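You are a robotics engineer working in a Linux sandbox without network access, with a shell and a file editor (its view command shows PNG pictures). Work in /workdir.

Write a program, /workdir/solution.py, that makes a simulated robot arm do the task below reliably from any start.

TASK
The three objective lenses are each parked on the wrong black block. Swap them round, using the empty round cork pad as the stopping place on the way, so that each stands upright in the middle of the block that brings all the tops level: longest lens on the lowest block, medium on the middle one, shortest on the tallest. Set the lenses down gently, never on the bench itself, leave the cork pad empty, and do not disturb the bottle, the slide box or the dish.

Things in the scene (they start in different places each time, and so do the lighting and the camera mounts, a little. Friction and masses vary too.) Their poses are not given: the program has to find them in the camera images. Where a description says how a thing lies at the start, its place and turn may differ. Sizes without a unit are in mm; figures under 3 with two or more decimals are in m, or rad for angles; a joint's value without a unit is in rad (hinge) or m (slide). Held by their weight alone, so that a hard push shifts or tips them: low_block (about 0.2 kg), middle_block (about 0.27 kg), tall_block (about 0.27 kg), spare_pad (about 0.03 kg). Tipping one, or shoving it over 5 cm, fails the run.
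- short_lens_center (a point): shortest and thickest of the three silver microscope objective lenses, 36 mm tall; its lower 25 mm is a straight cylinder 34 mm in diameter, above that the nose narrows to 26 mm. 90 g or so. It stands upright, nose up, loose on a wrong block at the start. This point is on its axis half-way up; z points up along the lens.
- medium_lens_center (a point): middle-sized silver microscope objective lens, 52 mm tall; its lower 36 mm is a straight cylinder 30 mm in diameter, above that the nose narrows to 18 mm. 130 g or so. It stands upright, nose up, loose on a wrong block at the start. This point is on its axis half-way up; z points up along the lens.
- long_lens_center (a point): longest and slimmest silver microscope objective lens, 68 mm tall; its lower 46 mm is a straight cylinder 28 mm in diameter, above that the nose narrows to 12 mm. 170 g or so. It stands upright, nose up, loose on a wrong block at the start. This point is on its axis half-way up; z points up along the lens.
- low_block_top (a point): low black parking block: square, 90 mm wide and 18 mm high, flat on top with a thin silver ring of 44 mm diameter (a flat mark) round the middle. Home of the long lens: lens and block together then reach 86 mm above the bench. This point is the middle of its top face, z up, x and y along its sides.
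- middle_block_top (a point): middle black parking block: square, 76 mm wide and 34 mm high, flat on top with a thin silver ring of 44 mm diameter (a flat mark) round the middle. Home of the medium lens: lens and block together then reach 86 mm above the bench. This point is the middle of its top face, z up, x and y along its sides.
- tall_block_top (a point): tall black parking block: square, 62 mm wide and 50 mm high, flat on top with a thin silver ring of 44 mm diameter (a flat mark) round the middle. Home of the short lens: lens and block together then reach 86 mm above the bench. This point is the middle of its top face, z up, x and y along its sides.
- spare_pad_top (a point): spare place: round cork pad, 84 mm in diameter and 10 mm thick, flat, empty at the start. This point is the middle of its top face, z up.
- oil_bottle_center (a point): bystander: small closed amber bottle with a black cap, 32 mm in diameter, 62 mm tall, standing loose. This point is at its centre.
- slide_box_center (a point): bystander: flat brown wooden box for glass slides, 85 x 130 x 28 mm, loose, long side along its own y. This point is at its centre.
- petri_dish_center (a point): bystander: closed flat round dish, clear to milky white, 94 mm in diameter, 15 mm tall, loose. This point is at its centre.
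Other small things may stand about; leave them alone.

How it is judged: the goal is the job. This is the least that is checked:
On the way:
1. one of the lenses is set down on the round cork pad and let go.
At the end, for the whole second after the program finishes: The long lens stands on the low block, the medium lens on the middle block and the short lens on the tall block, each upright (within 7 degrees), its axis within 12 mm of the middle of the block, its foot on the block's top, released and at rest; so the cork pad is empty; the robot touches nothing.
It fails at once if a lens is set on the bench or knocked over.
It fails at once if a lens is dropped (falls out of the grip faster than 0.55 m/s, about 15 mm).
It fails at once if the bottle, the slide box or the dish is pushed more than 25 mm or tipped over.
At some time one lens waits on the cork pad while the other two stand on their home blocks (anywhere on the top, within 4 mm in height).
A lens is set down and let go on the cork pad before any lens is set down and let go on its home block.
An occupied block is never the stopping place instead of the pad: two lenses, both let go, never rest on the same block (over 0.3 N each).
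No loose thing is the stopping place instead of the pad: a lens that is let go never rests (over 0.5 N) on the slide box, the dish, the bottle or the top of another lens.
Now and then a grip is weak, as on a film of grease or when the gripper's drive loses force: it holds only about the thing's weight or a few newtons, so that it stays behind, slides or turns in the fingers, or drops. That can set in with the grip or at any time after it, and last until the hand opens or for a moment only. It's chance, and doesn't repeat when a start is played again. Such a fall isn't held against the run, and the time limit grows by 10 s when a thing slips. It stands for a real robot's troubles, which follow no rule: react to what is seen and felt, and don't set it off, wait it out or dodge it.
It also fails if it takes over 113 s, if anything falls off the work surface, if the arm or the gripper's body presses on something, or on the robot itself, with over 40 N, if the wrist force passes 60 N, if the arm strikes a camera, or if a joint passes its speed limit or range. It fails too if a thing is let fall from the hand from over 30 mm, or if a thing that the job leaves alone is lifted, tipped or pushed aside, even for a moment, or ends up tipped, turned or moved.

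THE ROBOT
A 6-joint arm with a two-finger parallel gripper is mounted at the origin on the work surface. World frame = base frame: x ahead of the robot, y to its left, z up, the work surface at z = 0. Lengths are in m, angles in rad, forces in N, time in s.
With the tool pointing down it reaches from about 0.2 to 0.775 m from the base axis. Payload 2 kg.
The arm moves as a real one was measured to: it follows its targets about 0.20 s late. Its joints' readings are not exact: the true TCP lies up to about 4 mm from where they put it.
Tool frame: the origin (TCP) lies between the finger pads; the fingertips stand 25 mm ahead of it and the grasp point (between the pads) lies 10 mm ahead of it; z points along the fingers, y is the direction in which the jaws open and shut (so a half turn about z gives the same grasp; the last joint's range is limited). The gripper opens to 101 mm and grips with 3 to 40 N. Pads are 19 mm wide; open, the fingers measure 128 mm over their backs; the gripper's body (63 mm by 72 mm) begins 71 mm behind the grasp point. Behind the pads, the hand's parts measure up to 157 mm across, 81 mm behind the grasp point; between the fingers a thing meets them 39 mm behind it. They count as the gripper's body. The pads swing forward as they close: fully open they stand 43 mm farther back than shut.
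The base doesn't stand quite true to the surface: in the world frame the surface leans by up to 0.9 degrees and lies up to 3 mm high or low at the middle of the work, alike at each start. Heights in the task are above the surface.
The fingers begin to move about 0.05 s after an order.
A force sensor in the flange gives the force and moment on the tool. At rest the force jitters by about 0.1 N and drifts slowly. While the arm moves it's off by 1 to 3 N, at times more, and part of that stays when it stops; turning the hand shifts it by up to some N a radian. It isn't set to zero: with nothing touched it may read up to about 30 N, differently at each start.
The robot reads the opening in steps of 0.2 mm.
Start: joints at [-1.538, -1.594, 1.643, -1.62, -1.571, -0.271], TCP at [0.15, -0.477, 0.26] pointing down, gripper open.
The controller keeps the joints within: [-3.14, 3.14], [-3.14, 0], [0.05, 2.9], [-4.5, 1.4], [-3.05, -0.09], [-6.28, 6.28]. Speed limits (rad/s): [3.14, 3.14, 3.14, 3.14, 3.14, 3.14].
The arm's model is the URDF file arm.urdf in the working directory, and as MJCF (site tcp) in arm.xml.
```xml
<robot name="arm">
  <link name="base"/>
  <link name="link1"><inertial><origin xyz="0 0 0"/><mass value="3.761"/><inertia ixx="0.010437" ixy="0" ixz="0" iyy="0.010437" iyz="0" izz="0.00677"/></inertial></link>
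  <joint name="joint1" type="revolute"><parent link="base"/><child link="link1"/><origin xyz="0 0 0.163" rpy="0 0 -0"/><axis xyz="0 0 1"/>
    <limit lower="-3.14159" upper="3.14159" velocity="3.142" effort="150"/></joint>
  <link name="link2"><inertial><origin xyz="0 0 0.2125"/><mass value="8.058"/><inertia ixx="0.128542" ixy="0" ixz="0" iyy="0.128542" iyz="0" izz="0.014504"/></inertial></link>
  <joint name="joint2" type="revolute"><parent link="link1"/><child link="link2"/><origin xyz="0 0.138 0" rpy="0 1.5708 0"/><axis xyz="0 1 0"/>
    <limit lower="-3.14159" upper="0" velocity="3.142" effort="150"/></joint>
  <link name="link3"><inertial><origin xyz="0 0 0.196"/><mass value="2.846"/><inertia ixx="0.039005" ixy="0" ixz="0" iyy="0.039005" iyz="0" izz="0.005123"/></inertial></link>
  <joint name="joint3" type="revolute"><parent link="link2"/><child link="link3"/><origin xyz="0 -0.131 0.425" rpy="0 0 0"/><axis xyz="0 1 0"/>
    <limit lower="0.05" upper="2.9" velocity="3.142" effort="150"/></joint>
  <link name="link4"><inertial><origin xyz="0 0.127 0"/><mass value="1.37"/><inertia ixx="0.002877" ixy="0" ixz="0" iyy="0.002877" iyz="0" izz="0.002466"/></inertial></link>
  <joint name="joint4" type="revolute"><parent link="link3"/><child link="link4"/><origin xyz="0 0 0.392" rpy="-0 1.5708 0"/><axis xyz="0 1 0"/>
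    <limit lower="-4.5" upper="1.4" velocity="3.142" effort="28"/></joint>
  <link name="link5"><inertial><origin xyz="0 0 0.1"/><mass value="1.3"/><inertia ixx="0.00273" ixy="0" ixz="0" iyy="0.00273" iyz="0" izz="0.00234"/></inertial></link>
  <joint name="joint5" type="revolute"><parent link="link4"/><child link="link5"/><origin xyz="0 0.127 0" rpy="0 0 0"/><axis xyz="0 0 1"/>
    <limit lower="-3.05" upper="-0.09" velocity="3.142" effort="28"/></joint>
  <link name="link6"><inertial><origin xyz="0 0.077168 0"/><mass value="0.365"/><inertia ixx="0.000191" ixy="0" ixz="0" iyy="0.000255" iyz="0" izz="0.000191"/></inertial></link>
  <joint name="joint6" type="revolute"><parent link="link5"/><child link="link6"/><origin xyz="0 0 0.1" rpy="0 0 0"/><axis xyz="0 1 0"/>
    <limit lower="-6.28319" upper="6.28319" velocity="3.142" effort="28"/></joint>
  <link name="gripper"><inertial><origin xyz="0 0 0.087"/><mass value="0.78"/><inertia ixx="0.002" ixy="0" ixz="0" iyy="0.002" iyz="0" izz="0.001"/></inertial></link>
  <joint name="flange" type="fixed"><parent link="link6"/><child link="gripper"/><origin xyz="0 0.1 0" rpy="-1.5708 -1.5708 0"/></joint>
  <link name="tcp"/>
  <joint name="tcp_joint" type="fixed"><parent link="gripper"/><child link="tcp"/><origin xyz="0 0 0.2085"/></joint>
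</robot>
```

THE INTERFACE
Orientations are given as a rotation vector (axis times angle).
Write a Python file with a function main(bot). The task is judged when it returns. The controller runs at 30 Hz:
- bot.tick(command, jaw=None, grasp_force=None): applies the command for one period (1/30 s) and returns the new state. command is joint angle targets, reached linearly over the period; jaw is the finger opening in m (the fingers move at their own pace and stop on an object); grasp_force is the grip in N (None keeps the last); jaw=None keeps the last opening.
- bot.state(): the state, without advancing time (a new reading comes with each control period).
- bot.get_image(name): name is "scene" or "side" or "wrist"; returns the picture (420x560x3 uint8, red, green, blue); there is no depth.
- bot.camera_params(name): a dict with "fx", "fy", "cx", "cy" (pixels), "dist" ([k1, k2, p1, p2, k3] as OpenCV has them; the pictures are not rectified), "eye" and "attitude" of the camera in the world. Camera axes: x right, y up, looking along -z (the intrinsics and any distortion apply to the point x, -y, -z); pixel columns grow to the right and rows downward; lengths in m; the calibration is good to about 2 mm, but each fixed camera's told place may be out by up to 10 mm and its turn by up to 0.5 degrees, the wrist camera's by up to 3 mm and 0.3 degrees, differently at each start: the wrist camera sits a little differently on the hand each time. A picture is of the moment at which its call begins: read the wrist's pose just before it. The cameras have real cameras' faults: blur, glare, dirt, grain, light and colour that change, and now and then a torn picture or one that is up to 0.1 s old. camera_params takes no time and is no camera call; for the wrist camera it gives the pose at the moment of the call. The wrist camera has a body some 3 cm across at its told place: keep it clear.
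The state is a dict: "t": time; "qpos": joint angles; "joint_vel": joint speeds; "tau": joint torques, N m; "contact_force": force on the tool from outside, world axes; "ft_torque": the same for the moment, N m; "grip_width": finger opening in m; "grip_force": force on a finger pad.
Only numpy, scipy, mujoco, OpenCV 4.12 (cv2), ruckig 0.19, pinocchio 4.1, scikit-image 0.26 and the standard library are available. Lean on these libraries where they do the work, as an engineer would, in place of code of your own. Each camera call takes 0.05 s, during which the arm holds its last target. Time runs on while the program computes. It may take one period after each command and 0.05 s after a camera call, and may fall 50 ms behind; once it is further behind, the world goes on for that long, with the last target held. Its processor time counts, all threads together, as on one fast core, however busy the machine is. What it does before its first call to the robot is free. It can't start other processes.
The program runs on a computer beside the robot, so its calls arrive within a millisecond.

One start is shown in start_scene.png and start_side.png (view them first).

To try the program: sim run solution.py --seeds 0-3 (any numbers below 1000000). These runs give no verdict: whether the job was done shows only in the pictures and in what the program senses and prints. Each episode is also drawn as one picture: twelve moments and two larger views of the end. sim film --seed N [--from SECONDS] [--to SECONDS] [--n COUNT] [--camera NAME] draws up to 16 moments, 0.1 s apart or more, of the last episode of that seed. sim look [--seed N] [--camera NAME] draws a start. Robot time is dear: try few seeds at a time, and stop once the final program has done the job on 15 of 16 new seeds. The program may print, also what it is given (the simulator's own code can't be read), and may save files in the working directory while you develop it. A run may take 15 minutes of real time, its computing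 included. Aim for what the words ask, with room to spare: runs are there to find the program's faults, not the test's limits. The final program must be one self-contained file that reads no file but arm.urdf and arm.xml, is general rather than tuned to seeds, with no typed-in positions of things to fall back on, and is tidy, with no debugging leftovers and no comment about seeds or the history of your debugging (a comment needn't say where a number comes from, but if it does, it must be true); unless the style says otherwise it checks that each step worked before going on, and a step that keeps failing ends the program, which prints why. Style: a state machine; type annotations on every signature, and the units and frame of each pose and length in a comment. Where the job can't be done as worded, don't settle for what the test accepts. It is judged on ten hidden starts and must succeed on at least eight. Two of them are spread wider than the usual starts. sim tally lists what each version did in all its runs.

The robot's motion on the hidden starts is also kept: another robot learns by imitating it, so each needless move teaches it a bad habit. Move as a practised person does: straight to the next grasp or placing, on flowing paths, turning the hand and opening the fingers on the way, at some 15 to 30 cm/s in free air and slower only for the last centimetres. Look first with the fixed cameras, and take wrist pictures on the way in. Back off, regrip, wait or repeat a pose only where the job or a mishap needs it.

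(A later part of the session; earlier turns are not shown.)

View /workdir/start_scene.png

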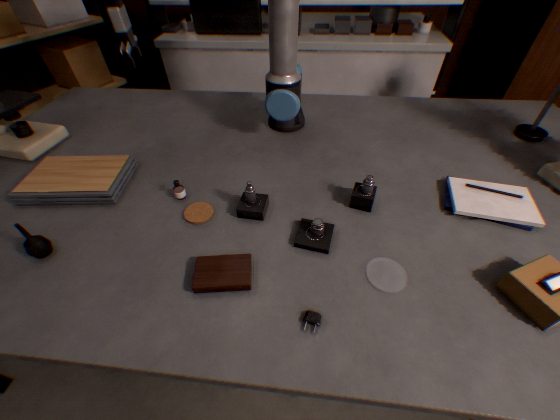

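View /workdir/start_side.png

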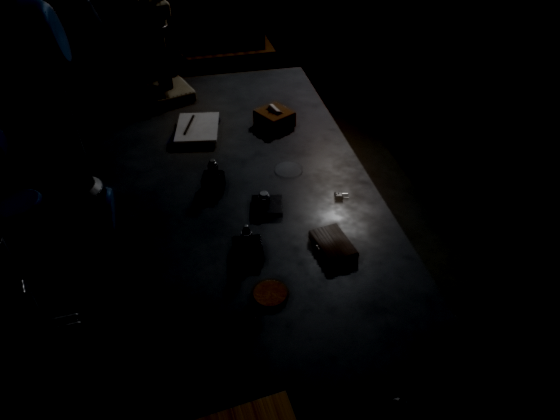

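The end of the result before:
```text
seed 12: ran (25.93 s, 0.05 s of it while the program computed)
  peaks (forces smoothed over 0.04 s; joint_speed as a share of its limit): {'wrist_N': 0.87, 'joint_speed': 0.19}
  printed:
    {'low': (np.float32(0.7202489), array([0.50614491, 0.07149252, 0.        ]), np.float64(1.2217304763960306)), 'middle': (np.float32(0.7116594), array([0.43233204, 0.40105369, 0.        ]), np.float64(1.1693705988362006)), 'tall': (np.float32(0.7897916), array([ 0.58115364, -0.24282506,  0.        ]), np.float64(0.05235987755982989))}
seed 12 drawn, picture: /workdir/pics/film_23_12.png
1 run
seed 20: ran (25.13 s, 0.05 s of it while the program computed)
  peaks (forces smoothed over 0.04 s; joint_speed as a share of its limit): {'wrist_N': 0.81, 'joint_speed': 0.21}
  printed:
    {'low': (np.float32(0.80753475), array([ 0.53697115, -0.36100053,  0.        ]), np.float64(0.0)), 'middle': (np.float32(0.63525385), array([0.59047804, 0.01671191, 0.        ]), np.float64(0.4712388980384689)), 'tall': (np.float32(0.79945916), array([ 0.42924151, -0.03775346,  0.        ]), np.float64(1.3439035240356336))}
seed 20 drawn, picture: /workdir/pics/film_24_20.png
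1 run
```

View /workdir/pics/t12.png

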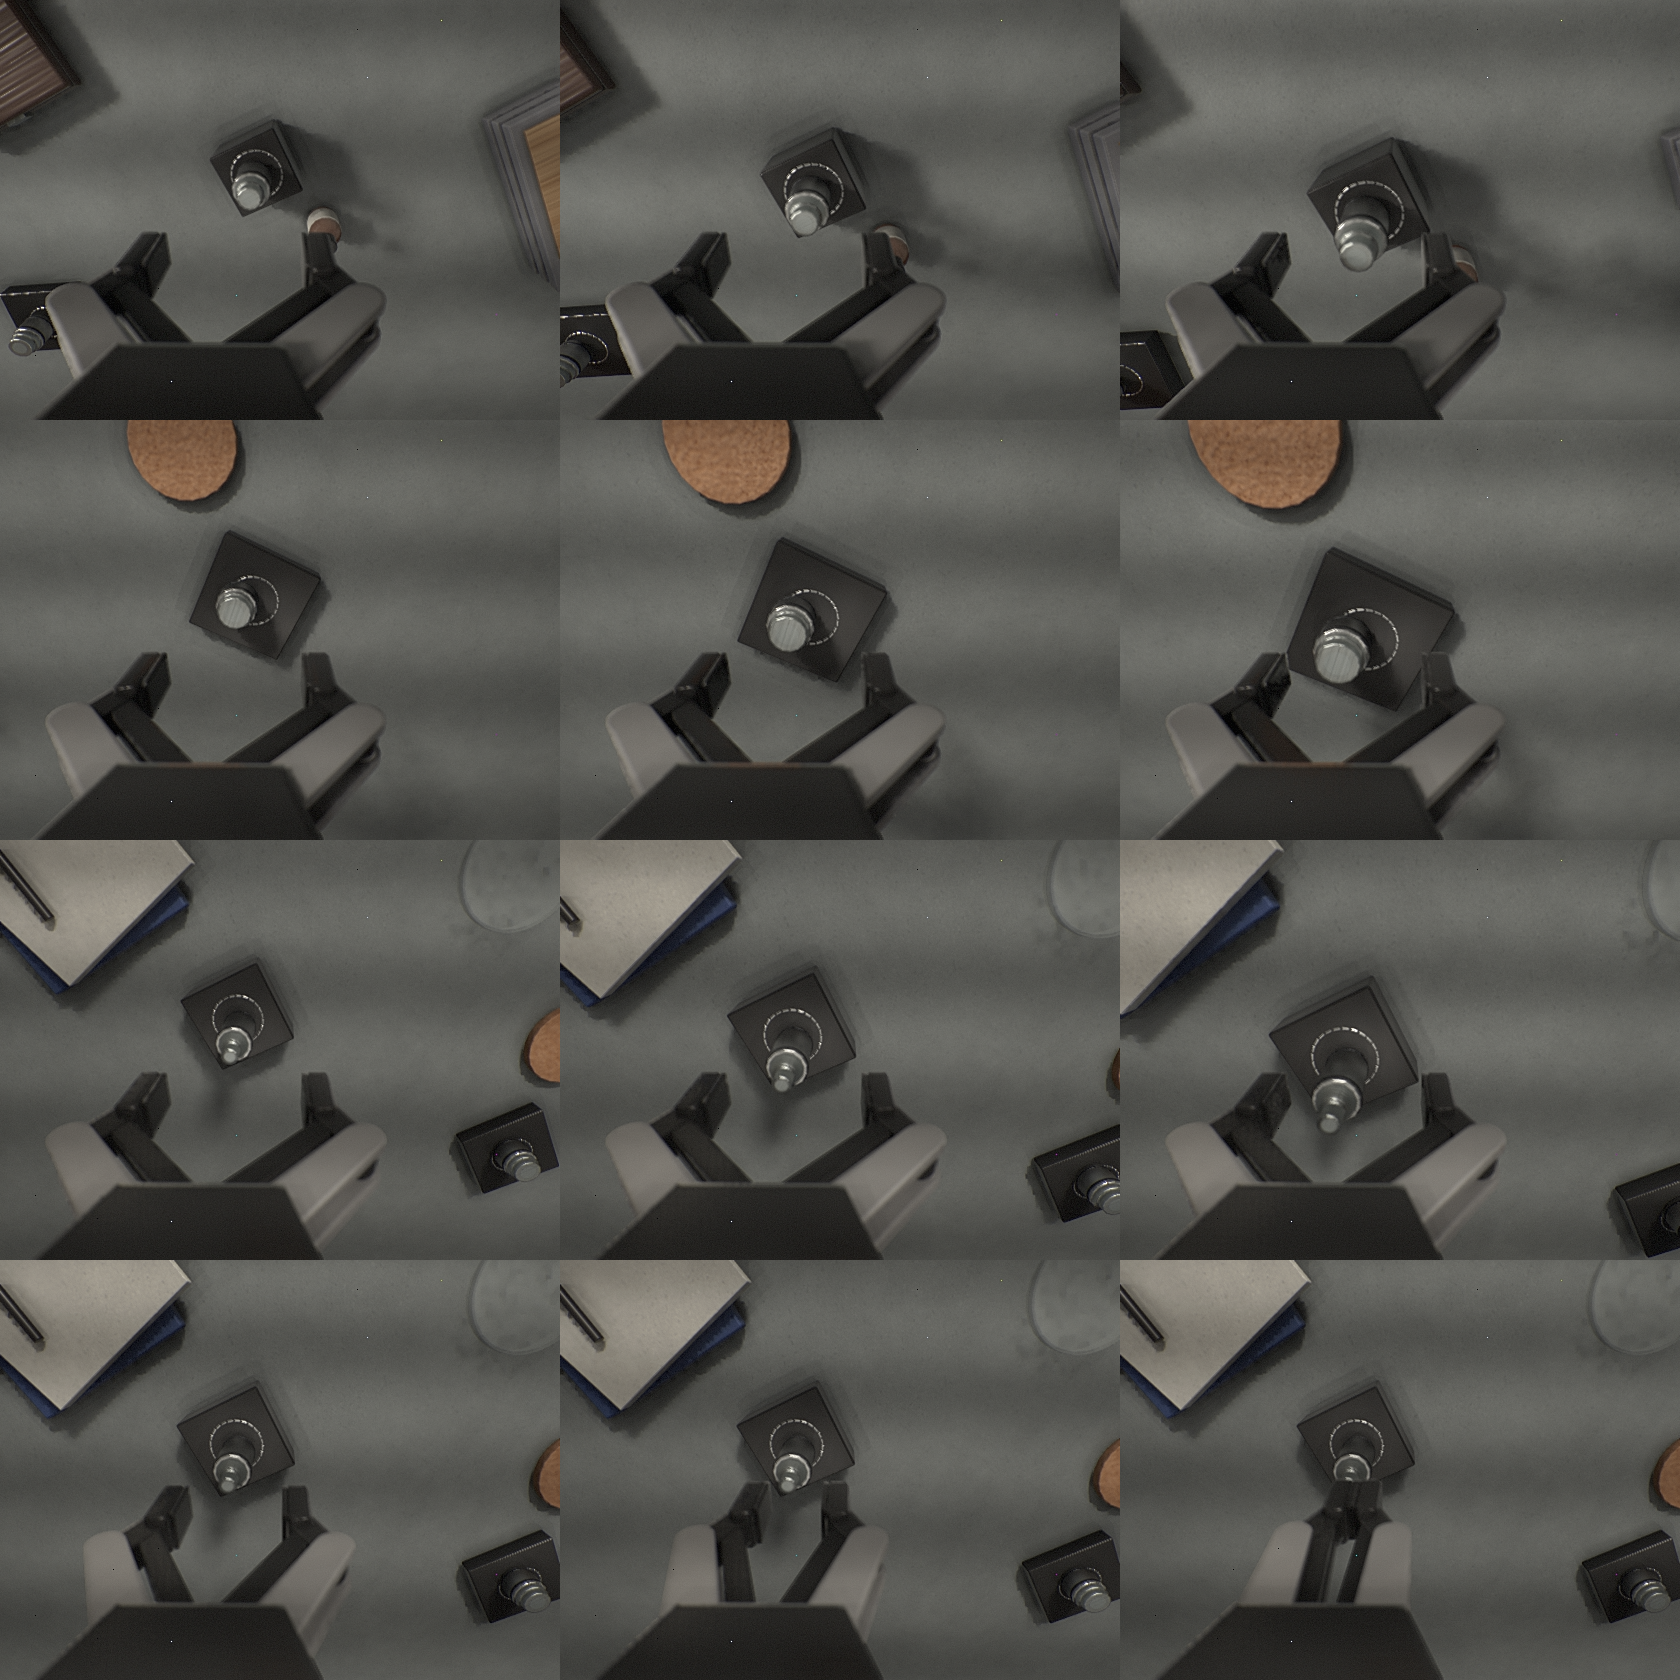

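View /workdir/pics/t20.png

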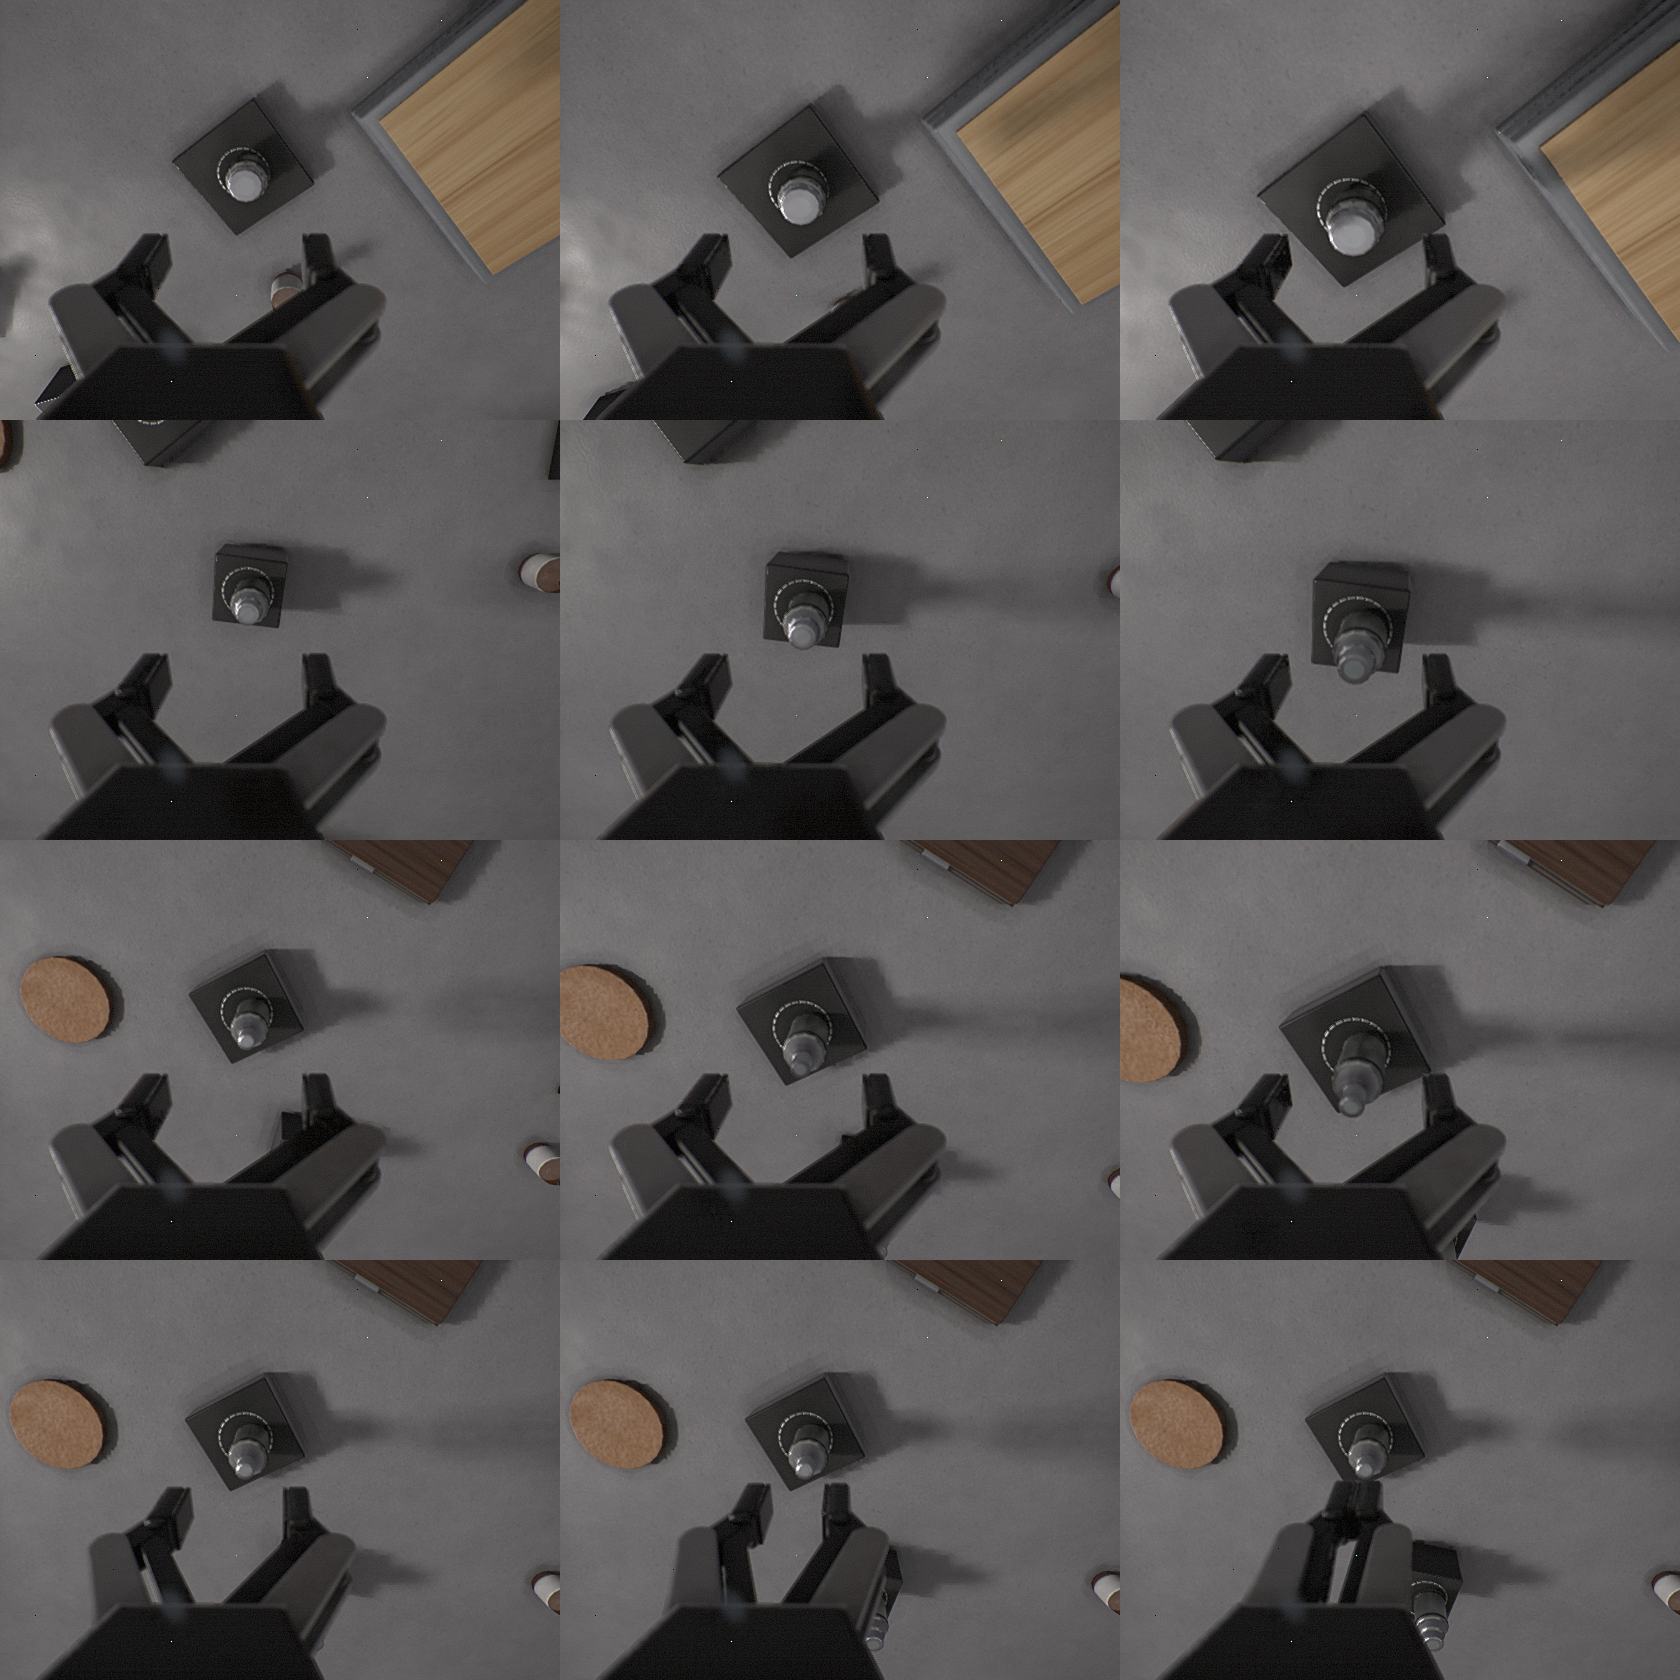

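```bash
cd /workdir; cat > t3.py <<'E'
from vis import *
import pickle,time
np.set_printoptions(precision=1,suppress=True,linewidth=200)
def circ(c,r,n=32):
    a=np.arange(n)*2*np.pi/n;o=np.c_[np.cos(a),np.sin(a),0*a];return c+r*o,o
def wblock(v,c,yaw,w,h):
    ray=(c+[0,0,h]-v.eye);ray/=ray[2]
    for ys,r,st,zs in (((-4,0,4),.024,.002,[0]),((-2,0,2),.002,.001,np.arange(-.02,.021,.004)),((-1,0,1),.001,.00033,np.arange(-.004,.0041,.001))):
        sh=(grid(r,st)[None]+np.array(zs)[:,None,None]*ray).reshape(-1,3);best=(-9,)
        for y in yaw+np.radians(ys):
            sc=v.slopes(*outline(v,box(c,y,w,h),80),sh).mean(1)
            rg=(v.slopes(*circ(c+[0,0,h],.0208),sh).mean(1)-v.slopes(*circ(c+[0,0,h],.0232),sh).mean(1))/2
            t=sc+rg;k=t.argmax()
            if t[k]>best[0]:best=(t[k],c+sh[k],y,rg[k])
        _,c,yaw,_=best
    return best
def lensmodel(v,c,H,hs,r,rt):
    o=outline(v,np.vstack([circ(c,r)[0],circ(c+[0,0,hs],r)[0],circ(c+[0,0,H],rt)[0]]),48)
    t=circ(c+[0,0,H],rt,24);s=circ(c+[0,0,hs],r,32);k=s[1]@(v.eye-c)>0
    return np.vstack([o[0],t[0],s[0][k]]),np.vstack([o[1],t[1],s[1][k]])
def wlens(v,c,L):
    for r,st in((.024,.0015),(.002,.0004)):
        sh=grid(r,st);g=v.slopes(*lensmodel(v,c,*L),sh);sc=np.maximum(-g,.5*g).mean(1);k=sc.argmax();c=c+sh[k]
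    return sc[k],c
if __name__=='__main__':
  out=[]
  for s in (12,20):
    B,log,pics=pickle.load(open(f'data/e{s}.pkl','rb'))
    for (b,tag),p,im,st in pics:
        if b=='jaw' or tag=='scene':continue
        t=time.time();v=View(p,im,.8);f=wblock(v,B[b][1],B[b][2],*BL[b]);top=f[1]+[0,0,BL[b][1]]
        ls=[wlens(v,top,L) for L in LE.values()];j={'low':0,'middle':2,'tall':1}[b]
        print(s,b,tag,'%.3f %.2f %.2f'%(time.time()-t,f[0],f[3]),f[1]*1e3,np.array([l[0] for l in ls])*100,(ls[j][1]-top)*1e3,round(v.eye[2],3))
        if tag in('lo','mid'):
            u=v.project(top+[0,0,.02]).astype(int)-75
            cr=cv2.resize(v.rgb[u[1]:u[1]+150,u[0]:u[0]+150],None,fx=3,fy=3,interpolation=cv2.INTER_CUBIC);cr=np.clip(cr*1.6,0,255).astype(np.uint8)
            for q in (v.project(np.vstack([outline(v,box(f[1],f[2],*BL[b]))[0],circ(top,.022)[0],lensmodel(v,ls[j][1],*list(LE.values())[j])[0]]))-u+.5)*3: cv2.circle(cr,tuple(q.astype(int)),1,(255,0,0),-1)
            out.append(cr)
  cv2.imwrite('pics/t.png',np.vstack([np.hstack(out[i:i+4]) for i in (0,4,8)])[...,::-1])
E
python t3.py; python - <<'E'
import pickle,numpy as np
np.set_printoptions(precision=1,suppress=True,linewidth=200)
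B,log,pics=pickle.load(open('/workdir/data/e12.pkl','rb'))
for x,p,s in log[0:150:2]+log[-150::3]:print(round(s['t'],2),x[:3]*1e3,(p-x[:3])*1e3,s['contact_force'],round(s['grip_width']*1e3,1),round(s['grip_force'],1))
E
```

View /workdir/pics/t.png

```text
12 tall hi 0.035 0.85 0.47 [ 579.1 -244.7    1. ] [41.8 61.8 52.1] [-0.4  2.6  0. ] 0.339
12 tall mv 0.026 0.86 0.46 [ 579.4 -245.2    2. ] [37.3 60.1 52.1] [-0.4  3.   0. ] 0.339
12 tall mv 0.025 0.86 0.47 [ 579.5 -245.2    0. ] [41.  62.6 53.4] [-0.4  2.6  0. ] 0.331
12 tall mv 0.025 0.81 0.49 [ 579.4 -245.2    3. ] [37.  52.1 47.2] [0.  2.2 0. ] 0.311
12 tall mv 0.022 0.78 0.47 [ 579.1 -245.3    2. ] [34.2 48.3 41.2] [0.  2.6 0. ] 0.3
12 tall mv 0.022 0.75 0.47 [ 579.4 -245.2    3. ] [33.  47.6 38.6] [0.  2.6 0. ] 0.299
12 tall mid 0.022 0.74 0.47 [ 579.4 -245.2    3. ] [33.  48.6 38.8] [0.  2.6 0. ] 0.299
12 tall lo 0.024 0.39 0.09 [ 578.1 -250.9   -1. ] [35.7 47.1 35.5] [-0.8  9.8  0. ] 0.259
12 tall up 0.022 0.39 0.08 [ 578.1 -250.9   -1. ] [34.4 44.8 32.6] [-1.1  9.7  0. ] 0.259
12 tall up 0.023 0.63 0.48 [ 578.9 -245.     3. ] [33.9 45.7 38.8] [-0.4  2.2  0. ] 0.266
12 tall up 0.022 0.74 0.51 [ 578.8 -245.     2. ] [31.8 43.6 34. ] [-0.4  2.6  0. ] 0.29
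12 tall up 0.023 0.78 0.44 [ 579.4 -245.5    3. ] [34.  49.1 43.1] [0.  2.6 0. ] 0.306
12 tall up 0.023 0.82 0.48 [ 579.4 -245.2    3. ] [35.2 50.6 44.3] [0.  2.2 0. ] 0.309
12 low hi 0.022 0.97 0.41 [499.5  71.4   2. ] [59.6 37.9 33.8] [ 1.1 12.   0. ] 0.307
12 low mv 0.022 0.99 0.42 [499.5  71.4   2. ] [59.1 37.9 35.3] [ 1.1 12.   0. ] 0.307
12 low mv 0.022 0.96 0.43 [499.5  71.5   0. ] [60.2 39.  35.5] [ 1.1 12.   0. ] 0.299
12 low mv 0.023 1.00 0.41 [499.2  71.1   1. ] [61.7 38.5 36.1] [ 1.1 12.4  0. ] 0.279
12 low mv 0.023 1.00 0.41 [499.2  71.1   1. ] [60.5 38.1 37.1] [ 0.7 12.   0. ] 0.268
12 low mv 0.023 1.01 0.41 [499.2  71.1   1. ] [60.1 38.3 38.1] [ 0.7 12.4  0. ] 0.267
12 low mid 0.024 1.00 0.41 [499.2  71.1   1. ] [60.1 38.3 38.1] [ 1.1 12.4  0. ] 0.267
12 low lo 0.023 0.96 0.41 [498.9  71.1   1. ] [60.2 41.2 34.9] [ 0.7 12.   0. ] 0.227
12 low up 0.025 0.97 0.41 [498.9  71.1   1. ] [58.6 40.9 34.6] [ 0.7 12.   0. ] 0.227
12 low up 0.026 0.99 0.41 [499.   70.9   5. ] [60.6 41.9 36.1] [ 0.8 12.4  0. ] 0.235
12 low up 0.025 1.00 0.42 [499.2  71.1   1. ] [60.5 38.  36.8] [ 0.7 12.4  0. ] 0.264
12 low up 0.025 0.98 0.43 [499.5  71.4   2. ] [59.4 36.9 35. ] [ 1.1 12.   0. ] 0.296
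12 low up 0.026 0.98 0.42 [499.5  71.3   4. ] [58.7 37.  34.9] [ 1.1 12.   0. ] 0.307
12 low up 0.026 0.99 0.41 [499.5  71.1   2. ] [59.2 37.4 34.6] [ 1.1 12.4  0. ] 0.309
12 middle hi 0.025 0.96 0.52 [418.6 407.7   2. ] [33.9 41.2 48.9] [-1.5 -3.7  0. ] 0.323
12 middle mv 0.025 0.96 0.53 [418.6 407.4   2. ] [32.3 38.4 46.7] [-1.1 -3.4  0. ] 0.323
12 middle mv 0.025 0.94 0.52 [418.7 407.4   0. ] [34.7 38.6 49. ] [-1.1 -3.4  0. ] 0.315
12 middle mv 0.026 0.89 0.50 [418.3 407.2   1. ] [33.2 38.5 47.3] [-1.1 -3.7  0. ] 0.295
12 middle mv 0.025 0.86 0.47 [418.3 407.1   0. ] [33.  41.2 45. ] [-1.5 -3.7  0. ] 0.284
12 middle mv 0.024 0.87 0.47 [418.3 407.1   0. ] [30.9 39.6 44. ] [-1.5 -4.1  0. ] 0.283
12 middle mid 0.024 0.87 0.47 [418.3 407.1   0. ] [33.  40.8 44.4] [-1.5 -4.1  0. ] 0.283
12 middle lo 0.021 0.92 0.46 [418.  406.7   0. ] [27.2 34.  38.7] [-1.5 -3.4  0. ] 0.243
12 middle up 0.023 0.95 0.46 [418.  406.7   0. ] [27.7 35.1 38.9] [-1.5 -3.4  0. ] 0.243
12 middle up 0.022 0.94 0.47 [418.  406.7   0. ] [31.1 36.6 41.4] [-1.1 -3.4  0. ] 0.251
12 middle up 0.023 0.92 0.49 [418.4 407.    5. ] [34.1 37.1 42.6] [-1.1 -3.8  0. ] 0.278
12 middle up 0.026 0.94 0.51 [418.3 407.2   1. ] [33.8 37.2 46.3] [-1.1 -3.4  0. ] 0.302
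12 middle up 0.026 0.93 0.48 [418.6 407.2   3. ] [31.6 37.4 43.9] [-1.1 -3.   0. ] 0.308
20 low hi 0.030 0.98 0.39 [ 542.6 -353.3    0. ] [58.9 38.  36.5] [-2.6 -4.5  0. ] 0.307
20 low mv 0.028 0.97 0.37 [ 542.3 -353.3    0. ] [58.5 37.4 35.7] [-2.2 -4.5  0. ] 0.307
20 low mv 0.028 0.98 0.37 [ 542.3 -353.3    0. ] [56.9 38.2 37.6] [-2.6 -4.5  0. ] 0.299
20 low mv 0.027 0.98 0.38 [ 542.1 -353.1   -1. ] [56.9 40.7 37.5] [-2.6 -4.5  0. ] 0.279
20 low mv 0.027 0.93 0.38 [ 542.3 -354.     0. ] [58.5 39.3 35.5] [-2.3 -4.5  0. ] 0.268
20 low mv 0.027 0.91 0.37 [ 542.2 -353.6    1. ] [56.7 39.7 36.9] [-2.2 -4.5  0. ] 0.267
20 low mid 0.025 0.91 0.38 [ 542.2 -353.6    1. ] [56.6 39.3 36.7] [-2.2 -4.5  0. ] 0.267
20 low lo 0.025 0.90 0.30 [ 542.2 -354.7    2. ] [56.9 42.7 34.3] [-2.2 -3.8  0. ] 0.227
20 low up 0.025 0.89 0.30 [ 542.2 -354.7    2. ] [56.2 42.3 34.1] [-2.2 -3.8  0. ] 0.227
20 low up 0.024 0.89 0.27 [ 542.4 -354.7    6. ] [56.8 43.8 34.2] [-2.6 -3.8  0. ] 0.235
20 low up 0.023 0.91 0.34 [ 542.  -352.9    4. ] [55.8 38.  36. ] [-3.  -4.5  0. ] 0.264
20 low up 0.022 1.00 0.39 [ 542.  -352.9    6. ] [57.2 38.9 36. ] [-2.6 -4.5  0. ] 0.296
20 low up 0.022 0.97 0.37 [ 542.3 -353.3    0. ] [58.6 39.7 37. ] [-2.6 -4.5  0. ] 0.307
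20 low up 0.023 0.99 0.39 [ 542.3 -353.3    0. ] [59.1 39.8 37.6] [-2.6 -4.5  0. ] 0.309
20 tall hi 0.026 0.98 0.49 [431.2 -32.9   1. ] [39.6 51.  42. ] [-0.4 -4.1  0. ] 0.339
20 tall mv 0.026 0.98 0.48 [431.2 -32.9   1. ] [39.1 51.  42.3] [-0.4 -4.1  0. ] 0.339
20 tall mv 0.027 0.97 0.48 [430.9 -32.8  -2. ] [39.4 49.  42.3] [-0.4 -3.7  0. ] 0.331
20 tall mv 0.027 0.94 0.43 [430.9 -33.1   0. ] [38.6 48.3 41.6] [-0.7 -3.8  0. ] 0.311
20 tall mv 0.026 0.93 0.45 [430.9 -33.1   0. ] [36.6 48.6 41.3] [-0.7 -3.8  0. ] 0.3
20 tall mv 0.025 0.90 0.43 [430.9 -33.1   0. ] [33.1 47.8 39.8] [-1.1 -3.8  0. ] 0.299
20 tall mid 0.025 0.91 0.43 [430.9 -33.1   0. ] [33.1 47.6 39. ] [-1.1 -3.8  0. ] 0.299
20 tall lo 0.026 0.93 0.44 [430.9 -33.1   0. ] [32.1 41.8 36.9] [-0.8 -4.1  0. ] 0.259
20 tall up 0.027 0.93 0.43 [430.6 -33.1   0. ] [32.5 41.3 36.8] [-0.8 -4.1  0. ] 0.259
20 tall up 0.025 0.91 0.43 [430.9 -33.1   0. ] [32.6 42.1 36.9] [-0.8 -4.1  0. ] 0.266
20 tall up 0.023 0.95 0.46 [430.9 -33.1   0. ] [35.6 47.1 41.1] [-0.7 -3.8  0. ] 0.29
20 tall up 0.023 0.93 0.43 [430.9 -33.1   0. ] [37.5 50.2 41.3] [-0.7 -3.8  0. ] 0.306
20 tall up 0.023 0.95 0.43 [430.9 -33.1   0. ] [37.  49.5 41. ] [-1.1 -3.8  0. ] 0.309
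20 middle hi 0.023 0.87 0.46 [590.8  23.    0. ] [41.5 50.2 58.7] [ 0.4 -5.6  0. ] 0.323
20 middle mv 0.023 0.88 0.42 [590.8  22.7   0. ] [39.3 51.5 57.5] [ 0.  -5.6  0. ] 0.323
20 middle mv 0.023 0.86 0.40 [590.8  22.5  -2. ] [39.2 49.8 57.9] [ 0.  -5.3  0. ] 0.315
20 middle mv 0.023 0.90 0.42 [590.8  22.4   0. ] [36.2 48.4 48.9] [ 0.4 -5.3  0. ] 0.295
20 middle mv 0.022 0.90 0.41 [590.8  22.4   0. ] [33.8 42.9 44.8] [ 0.5 -5.3  0. ] 0.284
20 middle mv 0.022 0.91 0.41 [590.8  22.4   0. ] [33.9 43.6 43.2] [ 0.5 -5.3  0. ] 0.283
20 middle mid 0.025 0.90 0.40 [590.8  22.4   0. ] [34.1 44.3 42.5] [ 0.4 -5.2  0. ] 0.283
20 middle lo 0.027 0.78 0.41 [590.5  22.4   0. ] [29.1 39.6 41.5] [ 0.4 -5.6  0. ] 0.243
20 middle up 0.026 0.77 0.40 [590.5  22.4   0. ] [27.8 38.9 40.1] [ 0.  -5.6  0. ] 0.243
20 middle up 0.027 0.82 0.41 [590.5  22.4   0. ] [28.5 40.2 39.7] [ 0.4 -5.6  0. ] 0.251
20 middle up 0.026 0.91 0.46 [590.9  22.3   1. ] [33.4 43.3 43.5] [ 0.4 -5.3  0. ] 0.278
20 middle up 0.027 0.90 0.46 [590.5  22.7   0. ] [36.6 50.2 56.7] [ 0.4 -5.6  0. ] 0.302
20 middle up 0.026 0.87 0.44 [590.5  22.7   0. ] [38.5 50.4 58.1] [ 0.4 -5.6  0. ] 0.308
0.13 [ 149.6 -477.1  260. ] [0. 0. 0.] [ 6.1 19.1 -4.7] 100.8 0.0
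0.2 [ 149.8 -477.   259.9] [-0.2 -0.1  0.1] [ 6.  19.  -4.9] 98.1 0.0
0.27 [ 151.6 -476.   259.7] [-1.9 -1.   0.3] [ 5.7 19.  -5. ] 93.3 0.0
0.33 [ 156.2 -473.5  258.9] [-6.2 -3.4  1. ] [ 5.3 18.8 -5. ] 86.7 0.0
0.4 [ 164.4 -469.1  257.6] [-13.   -7.1   2.1] [ 5.3 19.4 -5.1] 78.7 0.0
0.47 [ 176.1 -462.7  255.7] [-21.4 -11.7   3.4] [ 4.9 18.5 -4.6] 70.5 0.0
0.53 [ 190.8 -454.7  253.3] [-30.2 -16.5   4.8] [ 4.4 18.5 -5. ] 70.0 0.0
0.6 [ 207.2 -445.8  250.6] [-37.6 -20.7   6.1] [ 3.9 19.  -4.7] 70.0 0.0
0.67 [ 223.8 -436.8  247.9] [-42.6 -23.6   6.9] [ 4.6 19.2 -4.6] 70.0 0.0
0.73 [ 240.5 -427.7  245.2] [-45.4 -25.4   7.4] [ 5.6 19.  -5.2] 70.0 0.0
0.8 [ 257.2 -418.7  242.5] [-47.  -26.4   7.7] [ 4.6 19.2 -4.9] 70.0 0.0
0.87 [ 273.8 -409.6  239.8] [-47.8 -27.    7.8] [ 5.5 19.5 -5. ] 70.0 0.0
0.93 [ 290.5 -400.6  237.1] [-48.3 -27.4   7.9] [ 5.2 18.3 -4. ] 70.0 0.0
1.0 [ 307.2 -391.5  234.4] [-48.5 -27.6   8. ] [ 4.  19.5 -5.3] 70.0 0.0
1.07 [ 323.8 -382.5  231.7] [-48.6 -27.7   8. ] [ 5.4 18.7 -5.6] 70.0 0.0
1.13 [ 340.5 -373.4  229. ] [-48.7 -27.8   8. ] [ 5.3 18.1 -5.5] 70.0 0.0
1.2 [ 357.2 -364.4  226.3] [-48.8 -27.8   8. ] [ 5.4 19.2 -5.2] 70.0 0.0
1.27 [ 373.8 -355.4  223.6] [-48.9 -27.9   8.1] [ 5.6 18.7 -5.7] 70.0 0.0
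1.33 [ 390.5 -346.3  220.9] [-48.9 -27.9   8.1] [ 6.2 18.4 -4.8] 70.0 0.0
1.4 [ 407.2 -337.3  218.2] [-48.9 -27.9   8.1] [ 6.1 18.5 -5.3] 70.0 0.0
1.47 [ 423.8 -328.2  215.5] [-49.  -27.9   8.1] [ 6.1 18.8 -4.7] 70.0 0.0
1.53 [ 440.5 -319.2  212.8] [-49.  -28.    8.2] [ 5.  19.2 -4.8] 70.0 0.0
1.6 [ 457.2 -310.1  210.1] [-49.  -28.    8.2] [ 4.6 17.  -5.3] 70.0 0.0
1.67 [ 473.8 -301.1  207.4] [-49.1 -28.    8.2] [ 5.5 17.4 -3.6] 70.0 0.0
1.73 [ 490.5 -292.   204.7] [-49.1 -28.    8.3] [ 5.  17.6 -4.8] 70.0 0.0
1.8 [ 507.2 -283.   202. ] [-49.1 -28.    8.3] [ 5.8 18.3 -5. ] 70.0 0.0
1.87 [ 523.8 -273.9  199.3] [-49.1 -28.    8.3] [ 5.8 18.  -4.4] 70.0 0.0
1.93 [ 540.2 -265.1  196.6] [-48.8 -27.8   8.3] [ 5.7 19.1 -4.3] 70.0 0.0
2.0 [ 554.9 -257.1  194.3] [-46.9 -26.8   8. ] [ 6.4 18.4 -4.9] 70.0 0.0
2.07 [ 566.5 -250.8  192.4] [-42.3 -24.3   7.3] [ 7.2 18.5 -4.3] 70.0 0.0
2.13 [ 574.7 -246.4  191.1] [-35.4 -20.4   6.1] [ 7.4 18.7 -4.9] 70.0 0.0
2.2 [ 579.2 -243.9  190.3] [-26.9 -15.5   4.7] [ 7.1 18.6 -4.8] 70.0 0.0
2.27 [ 580.9 -243.   190. ] [-18.2 -10.5   3.1] [ 7.2 19.1 -5.2] 70.0 0.0
2.33 [ 581.2 -242.8  190. ] [-10.9  -6.3   1.8] [ 6.6 17.8 -5.7] 70.0 0.0
2.4 [ 581.2 -242.8  190. ] [-6.1 -3.5  1. ] [ 6.6 18.4 -5.5] 70.0 0.0
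2.47 [ 581.2 -242.8  190. ] [-3.3 -1.9  0.5] [ 6.6 18.3 -5.2] 70.0 0.0
2.53 [ 581.2 -242.8  190. ] [-1.8 -1.   0.2] [ 6.3 17.9 -4.8] 70.0 0.0
2.6 [ 581.2 -242.8  190. ] [-0.9 -0.5  0.1] [ 6.  18.2 -5.2] 70.0 0.0
2.67 [ 581.2 -242.8  190. ] [-0.5 -0.3  0.1] [ 6.  18.1 -4.9] 70.0 0.0
2.78 [ 581.2 -242.8  190. ] [-0.2 -0.1  0. ] [ 5.9 18.2 -5.1] 70.0 0.0
2.85 [ 581.2 -242.8  189.8] [-0.1 -0.   0.3] [ 6.2 18.2 -5. ] 70.0 0.0
2.92 [ 581.2 -242.8  188. ] [-0.  -0.   1.9] [ 6.3 18.3 -4.9] 70.0 0.0
3.03 [ 581.2 -242.8  183.5] [ 0.  -0.   5.4] [ 6.2 17.4 -5.3] 70.0 0.0
3.1 [ 581.2 -242.8  176.3] [ 0.  -0.  11.2] [ 6.3 17.9 -4.4] 70.0 0.0
3.17 [ 581.2 -242.8  168. ] [ 0.1 -0.1 16.6] [ 6.1 17.9 -3.9] 70.0 0.0
3.28 [ 581.2 -242.8  160.1] [ 0.1 -0.1 15.4] [ 6.  18.  -4.9] 70.0 0.0
3.35 [ 581.2 -242.8  154. ] [ 0.1 -0.  16.2] [ 6.5 18.2 -4.1] 70.0 0.0
3.42 [ 581.2 -242.8  150.9] [ 0.1 -0.1 13.9] [ 6.8 18.3 -4.5] 70.0 0.0
3.53 [ 581.2 -242.8  150. ] [-0.   0.   6.5] [ 6.1 18.4 -4.8] 70.0 0.0
3.6 [ 581.2 -242.8  150. ] [-0.   0.   3.7] [ 6.5 18.4 -4.9] 70.0 0.0
3.67 [ 581.2 -242.8  150. ] [-0.  0.  2.] [ 6.5 18.3 -4.4] 70.0 0.0
3.78 [ 581.2 -242.8  150. ] [-0.   0.   0.7] [ 6.1 18.2 -5.1] 70.0 0.0
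3.85 [ 581.2 -242.8  150. ] [-0.   0.   0.4] [ 6.3 18.4 -5.3] 70.0 0.0
3.92 [ 581.2 -242.8  150. ] [-0.   0.   0.2] [ 6.2 18.4 -5.2] 70.0 0.0
4.03 [ 581.2 -242.8  150. ] [-0.   0.   0.1] [ 5.9 18.2 -5.1] 70.0 0.0
4.15 [ 581.2 -242.8  150. ] [ 0. -0.  0.] [ 6.  18.3 -5.3] 70.0 0.0
4.22 [ 581.2 -242.8  149.8] [ 0.  -0.   0.3] [ 6.1 18.4 -5.1] 70.0 0.0
4.28 [ 581.2 -242.8  148. ] [ 0.  -0.   1.9] [ 6.  18.4 -5.2] 70.0 0.0
4.35 [ 581.2 -242.8  144. ] [ 0.  -0.   5.6] [ 6.4 18.6 -5. ] 70.0 0.0
4.42 [ 581.2 -242.8  138.8] [ 0.1 -0.   9.6] [ 6.2 18.4 -4.3] 70.0 0.0
4.48 [ 581.2 -242.8  133.5] [ 0.1 -0.  12.2] [ 6.3 18.5 -4.7] 70.0 0.0
4.55 [ 581.2 -242.8  128.1] [ 0.1 -0.1 13.9] [ 6.1 18.2 -4.4] 70.0 0.0
4.62 [ 581.2 -242.8  122.8] [ 0.1 -0.1 14.8] [ 5.9 18.1 -4.6] 70.0 0.0
4.68 [ 581.2 -242.8  117.5] [ 0.1 -0.1 15.2] [ 6.6 18.6 -4.2] 70.0 0.0
4.75 [ 581.2 -242.8  113. ] [ 0.1 -0.1 14.7] [ 6.4 18.5 -4.7] 70.0 0.0
4.82 [ 581.2 -242.8  110.5] [ 0.1 -0.  12. ] [ 6.3 17.6 -4.9] 70.0 0.0
4.88 [ 581.2 -242.8  110. ] [ 0. -0.  8.] [ 5.8 18.4 -5. ] 70.0 0.0
4.95 [ 581.2 -242.8  110. ] [-0.   0.   4.6] [ 6.3 18.9 -4.5] 70.0 0.0
5.02 [ 581.2 -242.8  110. ] [-0.   0.   2.6] [ 6.5 18.4 -4.8] 70.0 0.0
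5.08 [ 581.2 -242.8  110. ] [-0.   0.   1.3] [ 6.2 18.  -5.1] 70.0 0.0
5.15 [ 581.2 -242.8  110. ] [-0.   0.   0.7] [ 6.2 18.5 -4.6] 70.0 0.0
5.22 [ 581.2 -242.8  110. ] [-0.   0.   0.4] [ 6.2 18.2 -4.6] 70.0 0.0
5.28 [ 581.2 -242.8  110. ] [-0.   0.   0.2] [ 6.4 18.3 -4.4] 70.0 0.0
5.45 [ 581.2 -242.8  110. ] [-0.  0.  0.] [ 6.2 18.3 -4.6] 70.0 0.0
5.52 [ 581.2 -242.8  110.8] [-0.   0.  -0.8] [ 6.3 18.1 -4.7] 70.0 0.0
19.42 [432.3 401.1 160. ] [ 0.   0.  -0.1] [ 8.  19.  -4.9] 70.0 0.0
19.52 [432.3 401.1 160. ] [-0.  0. -0.] [ 7.7 18.8 -4.5] 79.1 0.0
19.62 [432.3 401.1 160. ] [-0.  0. -0.] [ 7.9 19.2 -4.6] 90.4 0.0
19.72 [432.3 401.1 160. ] [-0.  0. -0.] [ 7.9 19.1 -4.7] 98.4 0.0
19.82 [432.3 401.1 160. ] [-0.  0.  0.] [ 8.2 19.  -4.8] 100.0 0.0
19.92 [432.3 401.1 160. ] [-0.  0.  0.] [ 8.  19.1 -4.9] 100.0 0.0
20.02 [432.3 401.1 160. ] [-0.  0.  0.] [ 7.8 19.  -4.9] 100.0 0.0
20.12 [432.3 401.1 160. ] [-0.  0.  0.] [ 7.7 19.1 -4.8] 100.0 0.0
20.22 [432.3 401.1 160. ] [-0.  0.  0.] [ 7.9 19.  -4.8] 100.0 0.0
20.32 [432.3 401.1 160. ] [-0.  0.  0.] [ 8.3 18.9 -4.8] 100.0 0.0
20.47 [432.3 401.1 160. ] [-0. -0.  0.] [ 7.9 19.  -4.8] 100.0 0.0
20.57 [432.3 401.1 160. ] [-0.  0.  0.] [ 8.  19.2 -4.8] 94.5 0.0
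20.67 [432.3 401.1 160. ] [-0.  0. -0.] [ 8.  19.2 -4.9] 84.8 0.0
20.77 [432.3 401.1 160. ] [-0.  0. -0.] [ 7.9 19.3 -5.1] 71.7 0.0
20.87 [432.3 401.1 160. ] [-0.  0. -0.] [ 7.7 19.4 -5. ] 70.0 0.0
20.97 [432.3 401.1 160. ] [-0. -0. -0.] [ 8.  19.2 -4.9] 70.0 0.0
21.07 [432.3 401.1 160. ] [-0.  0.  0.] [ 7.9 19.1 -4.9] 70.0 0.0
21.17 [432.3 401.1 160. ] [-0.  0.  0.] [ 7.7 19.  -4.9] 70.0 0.0
21.27 [432.3 401.1 160. ] [-0.  0. -0.] [ 8.  19.2 -4.9] 70.0 0.0
21.37 [432.3 401.1 160. ] [-0.  0. -0.] [ 8.  19.2 -5.1] 70.0 0.0
21.52 [432.3 401.1 160. ] [-0. -0.  0.] [ 7.9 19.2 -5. ] 70.0 0.0
21.62 [432.3 401.1 160. ] [0. 0. 0.] [ 8.2 19.1 -5.4] 60.8 0.0
21.72 [432.3 401.1 160. ] [-0. -0. -0.] [ 7.9 19.1 -5.1] 50.2 0.0
21.82 [432.3 401.1 160. ] [-0.  0. -0.] [ 7.9 19.3 -4.9] 49.9 0.0
21.92 [432.3 401.1 160. ] [-0.  0.  0.] [ 8.1 19.4 -4.9] 49.9 0.0
22.02 [432.3 401.1 160. ] [-0.  0.  0.] [ 7.9 19.  -5. ] 49.9 0.0
22.12 [432.3 401.1 160. ] [-0.  0.  0.] [ 7.9 19.1 -4.8] 49.9 0.0
22.22 [432.3 401.1 160. ] [-0.  0.  0.] [ 8.2 19.3 -4.9] 49.9 0.0
22.32 [432.3 401.1 160. ] [-0.  0.  0.] [ 7.8 19.1 -4.9] 49.9 0.0
22.42 [432.3 401.1 160. ] [-0.  0.  0.] [ 7.9 19.3 -5.1] 49.9 0.0
22.57 [432.3 401.1 160. ] [-0.  0. -0.] [ 8.2 19.1 -4.9] 49.9 0.0
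22.67 [432.3 401.1 160. ] [-0.  0.  0.] [ 7.9 19.3 -5.2] 40.8 0.0
22.77 [432.3 401.1 160. ] [-0. -0. -0.] [ 7.8 19.  -5. ] 30.1 0.0
22.87 [432.3 401.1 160. ] [-0. -0.  0.] [ 8.1 19.2 -5.1] 30.0 0.0
22.97 [432.3 401.1 160. ] [-0. -0. -0.] [ 7.8 19.1 -5. ] 30.0 0.0
23.07 [432.3 401.1 160. ] [-0.  0. -0.] [ 7.8 19.2 -5. ] 30.0 0.0
23.17 [432.3 401.1 160. ] [-0. -0.  0.] [ 7.7 19.2 -5. ] 30.0 0.0
23.27 [432.3 401.1 160. ] [-0.  0. -0.] [ 7.9 19.2 -4.9] 30.0 0.0
23.37 [432.3 401.1 160. ] [ 0. -0.  0.] [ 8.  19.2 -5. ] 30.0 0.0
23.47 [432.3 401.1 160. ] [-0.  0.  0.] [ 7.8 19.2 -5. ] 30.0 0.0
23.62 [432.3 401.1 160. ] [-0.  0. -0.] [ 8.  19.1 -5. ] 30.0 0.0
23.72 [432.3 401.1 160. ] [-0.  0.  0.] [ 7.7 19.3 -5.2] 20.7 0.0
23.82 [432.3 401.1 160. ] [-0.  0. -0.] [ 7.8 19.1 -5.1] 8.0 0.0
23.92 [432.3 401.1 160. ] [-0.  0. -0.] [ 8.  19.2 -5. ] 0.0 0.0
24.02 [432.3 401.1 160. ] [-0.  0.  0.] [ 7.9 19.3 -5.1] -0.0 0.0
24.12 [432.3 401.1 160. ] [-0.  0.  0.] [ 7.9 19.2 -4.9] -0.0 0.0
24.22 [432.3 401.1 160. ] [-0.  0.  0.] [ 7.9 19.4 -5. ] -0.0 0.0
24.32 [432.3 401.1 160. ] [-0.  0.  0.] [ 7.9 19.3 -5. ] -0.0 0.0
24.42 [432.3 401.1 160. ] [ 0. -0.  0.] [ 8.  19.1 -5. ] -0.0 0.0
24.52 [432.3 401.1 160. ] [ 0.  0. -0.] [ 8. 19. -5.] -0.0 0.0
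```

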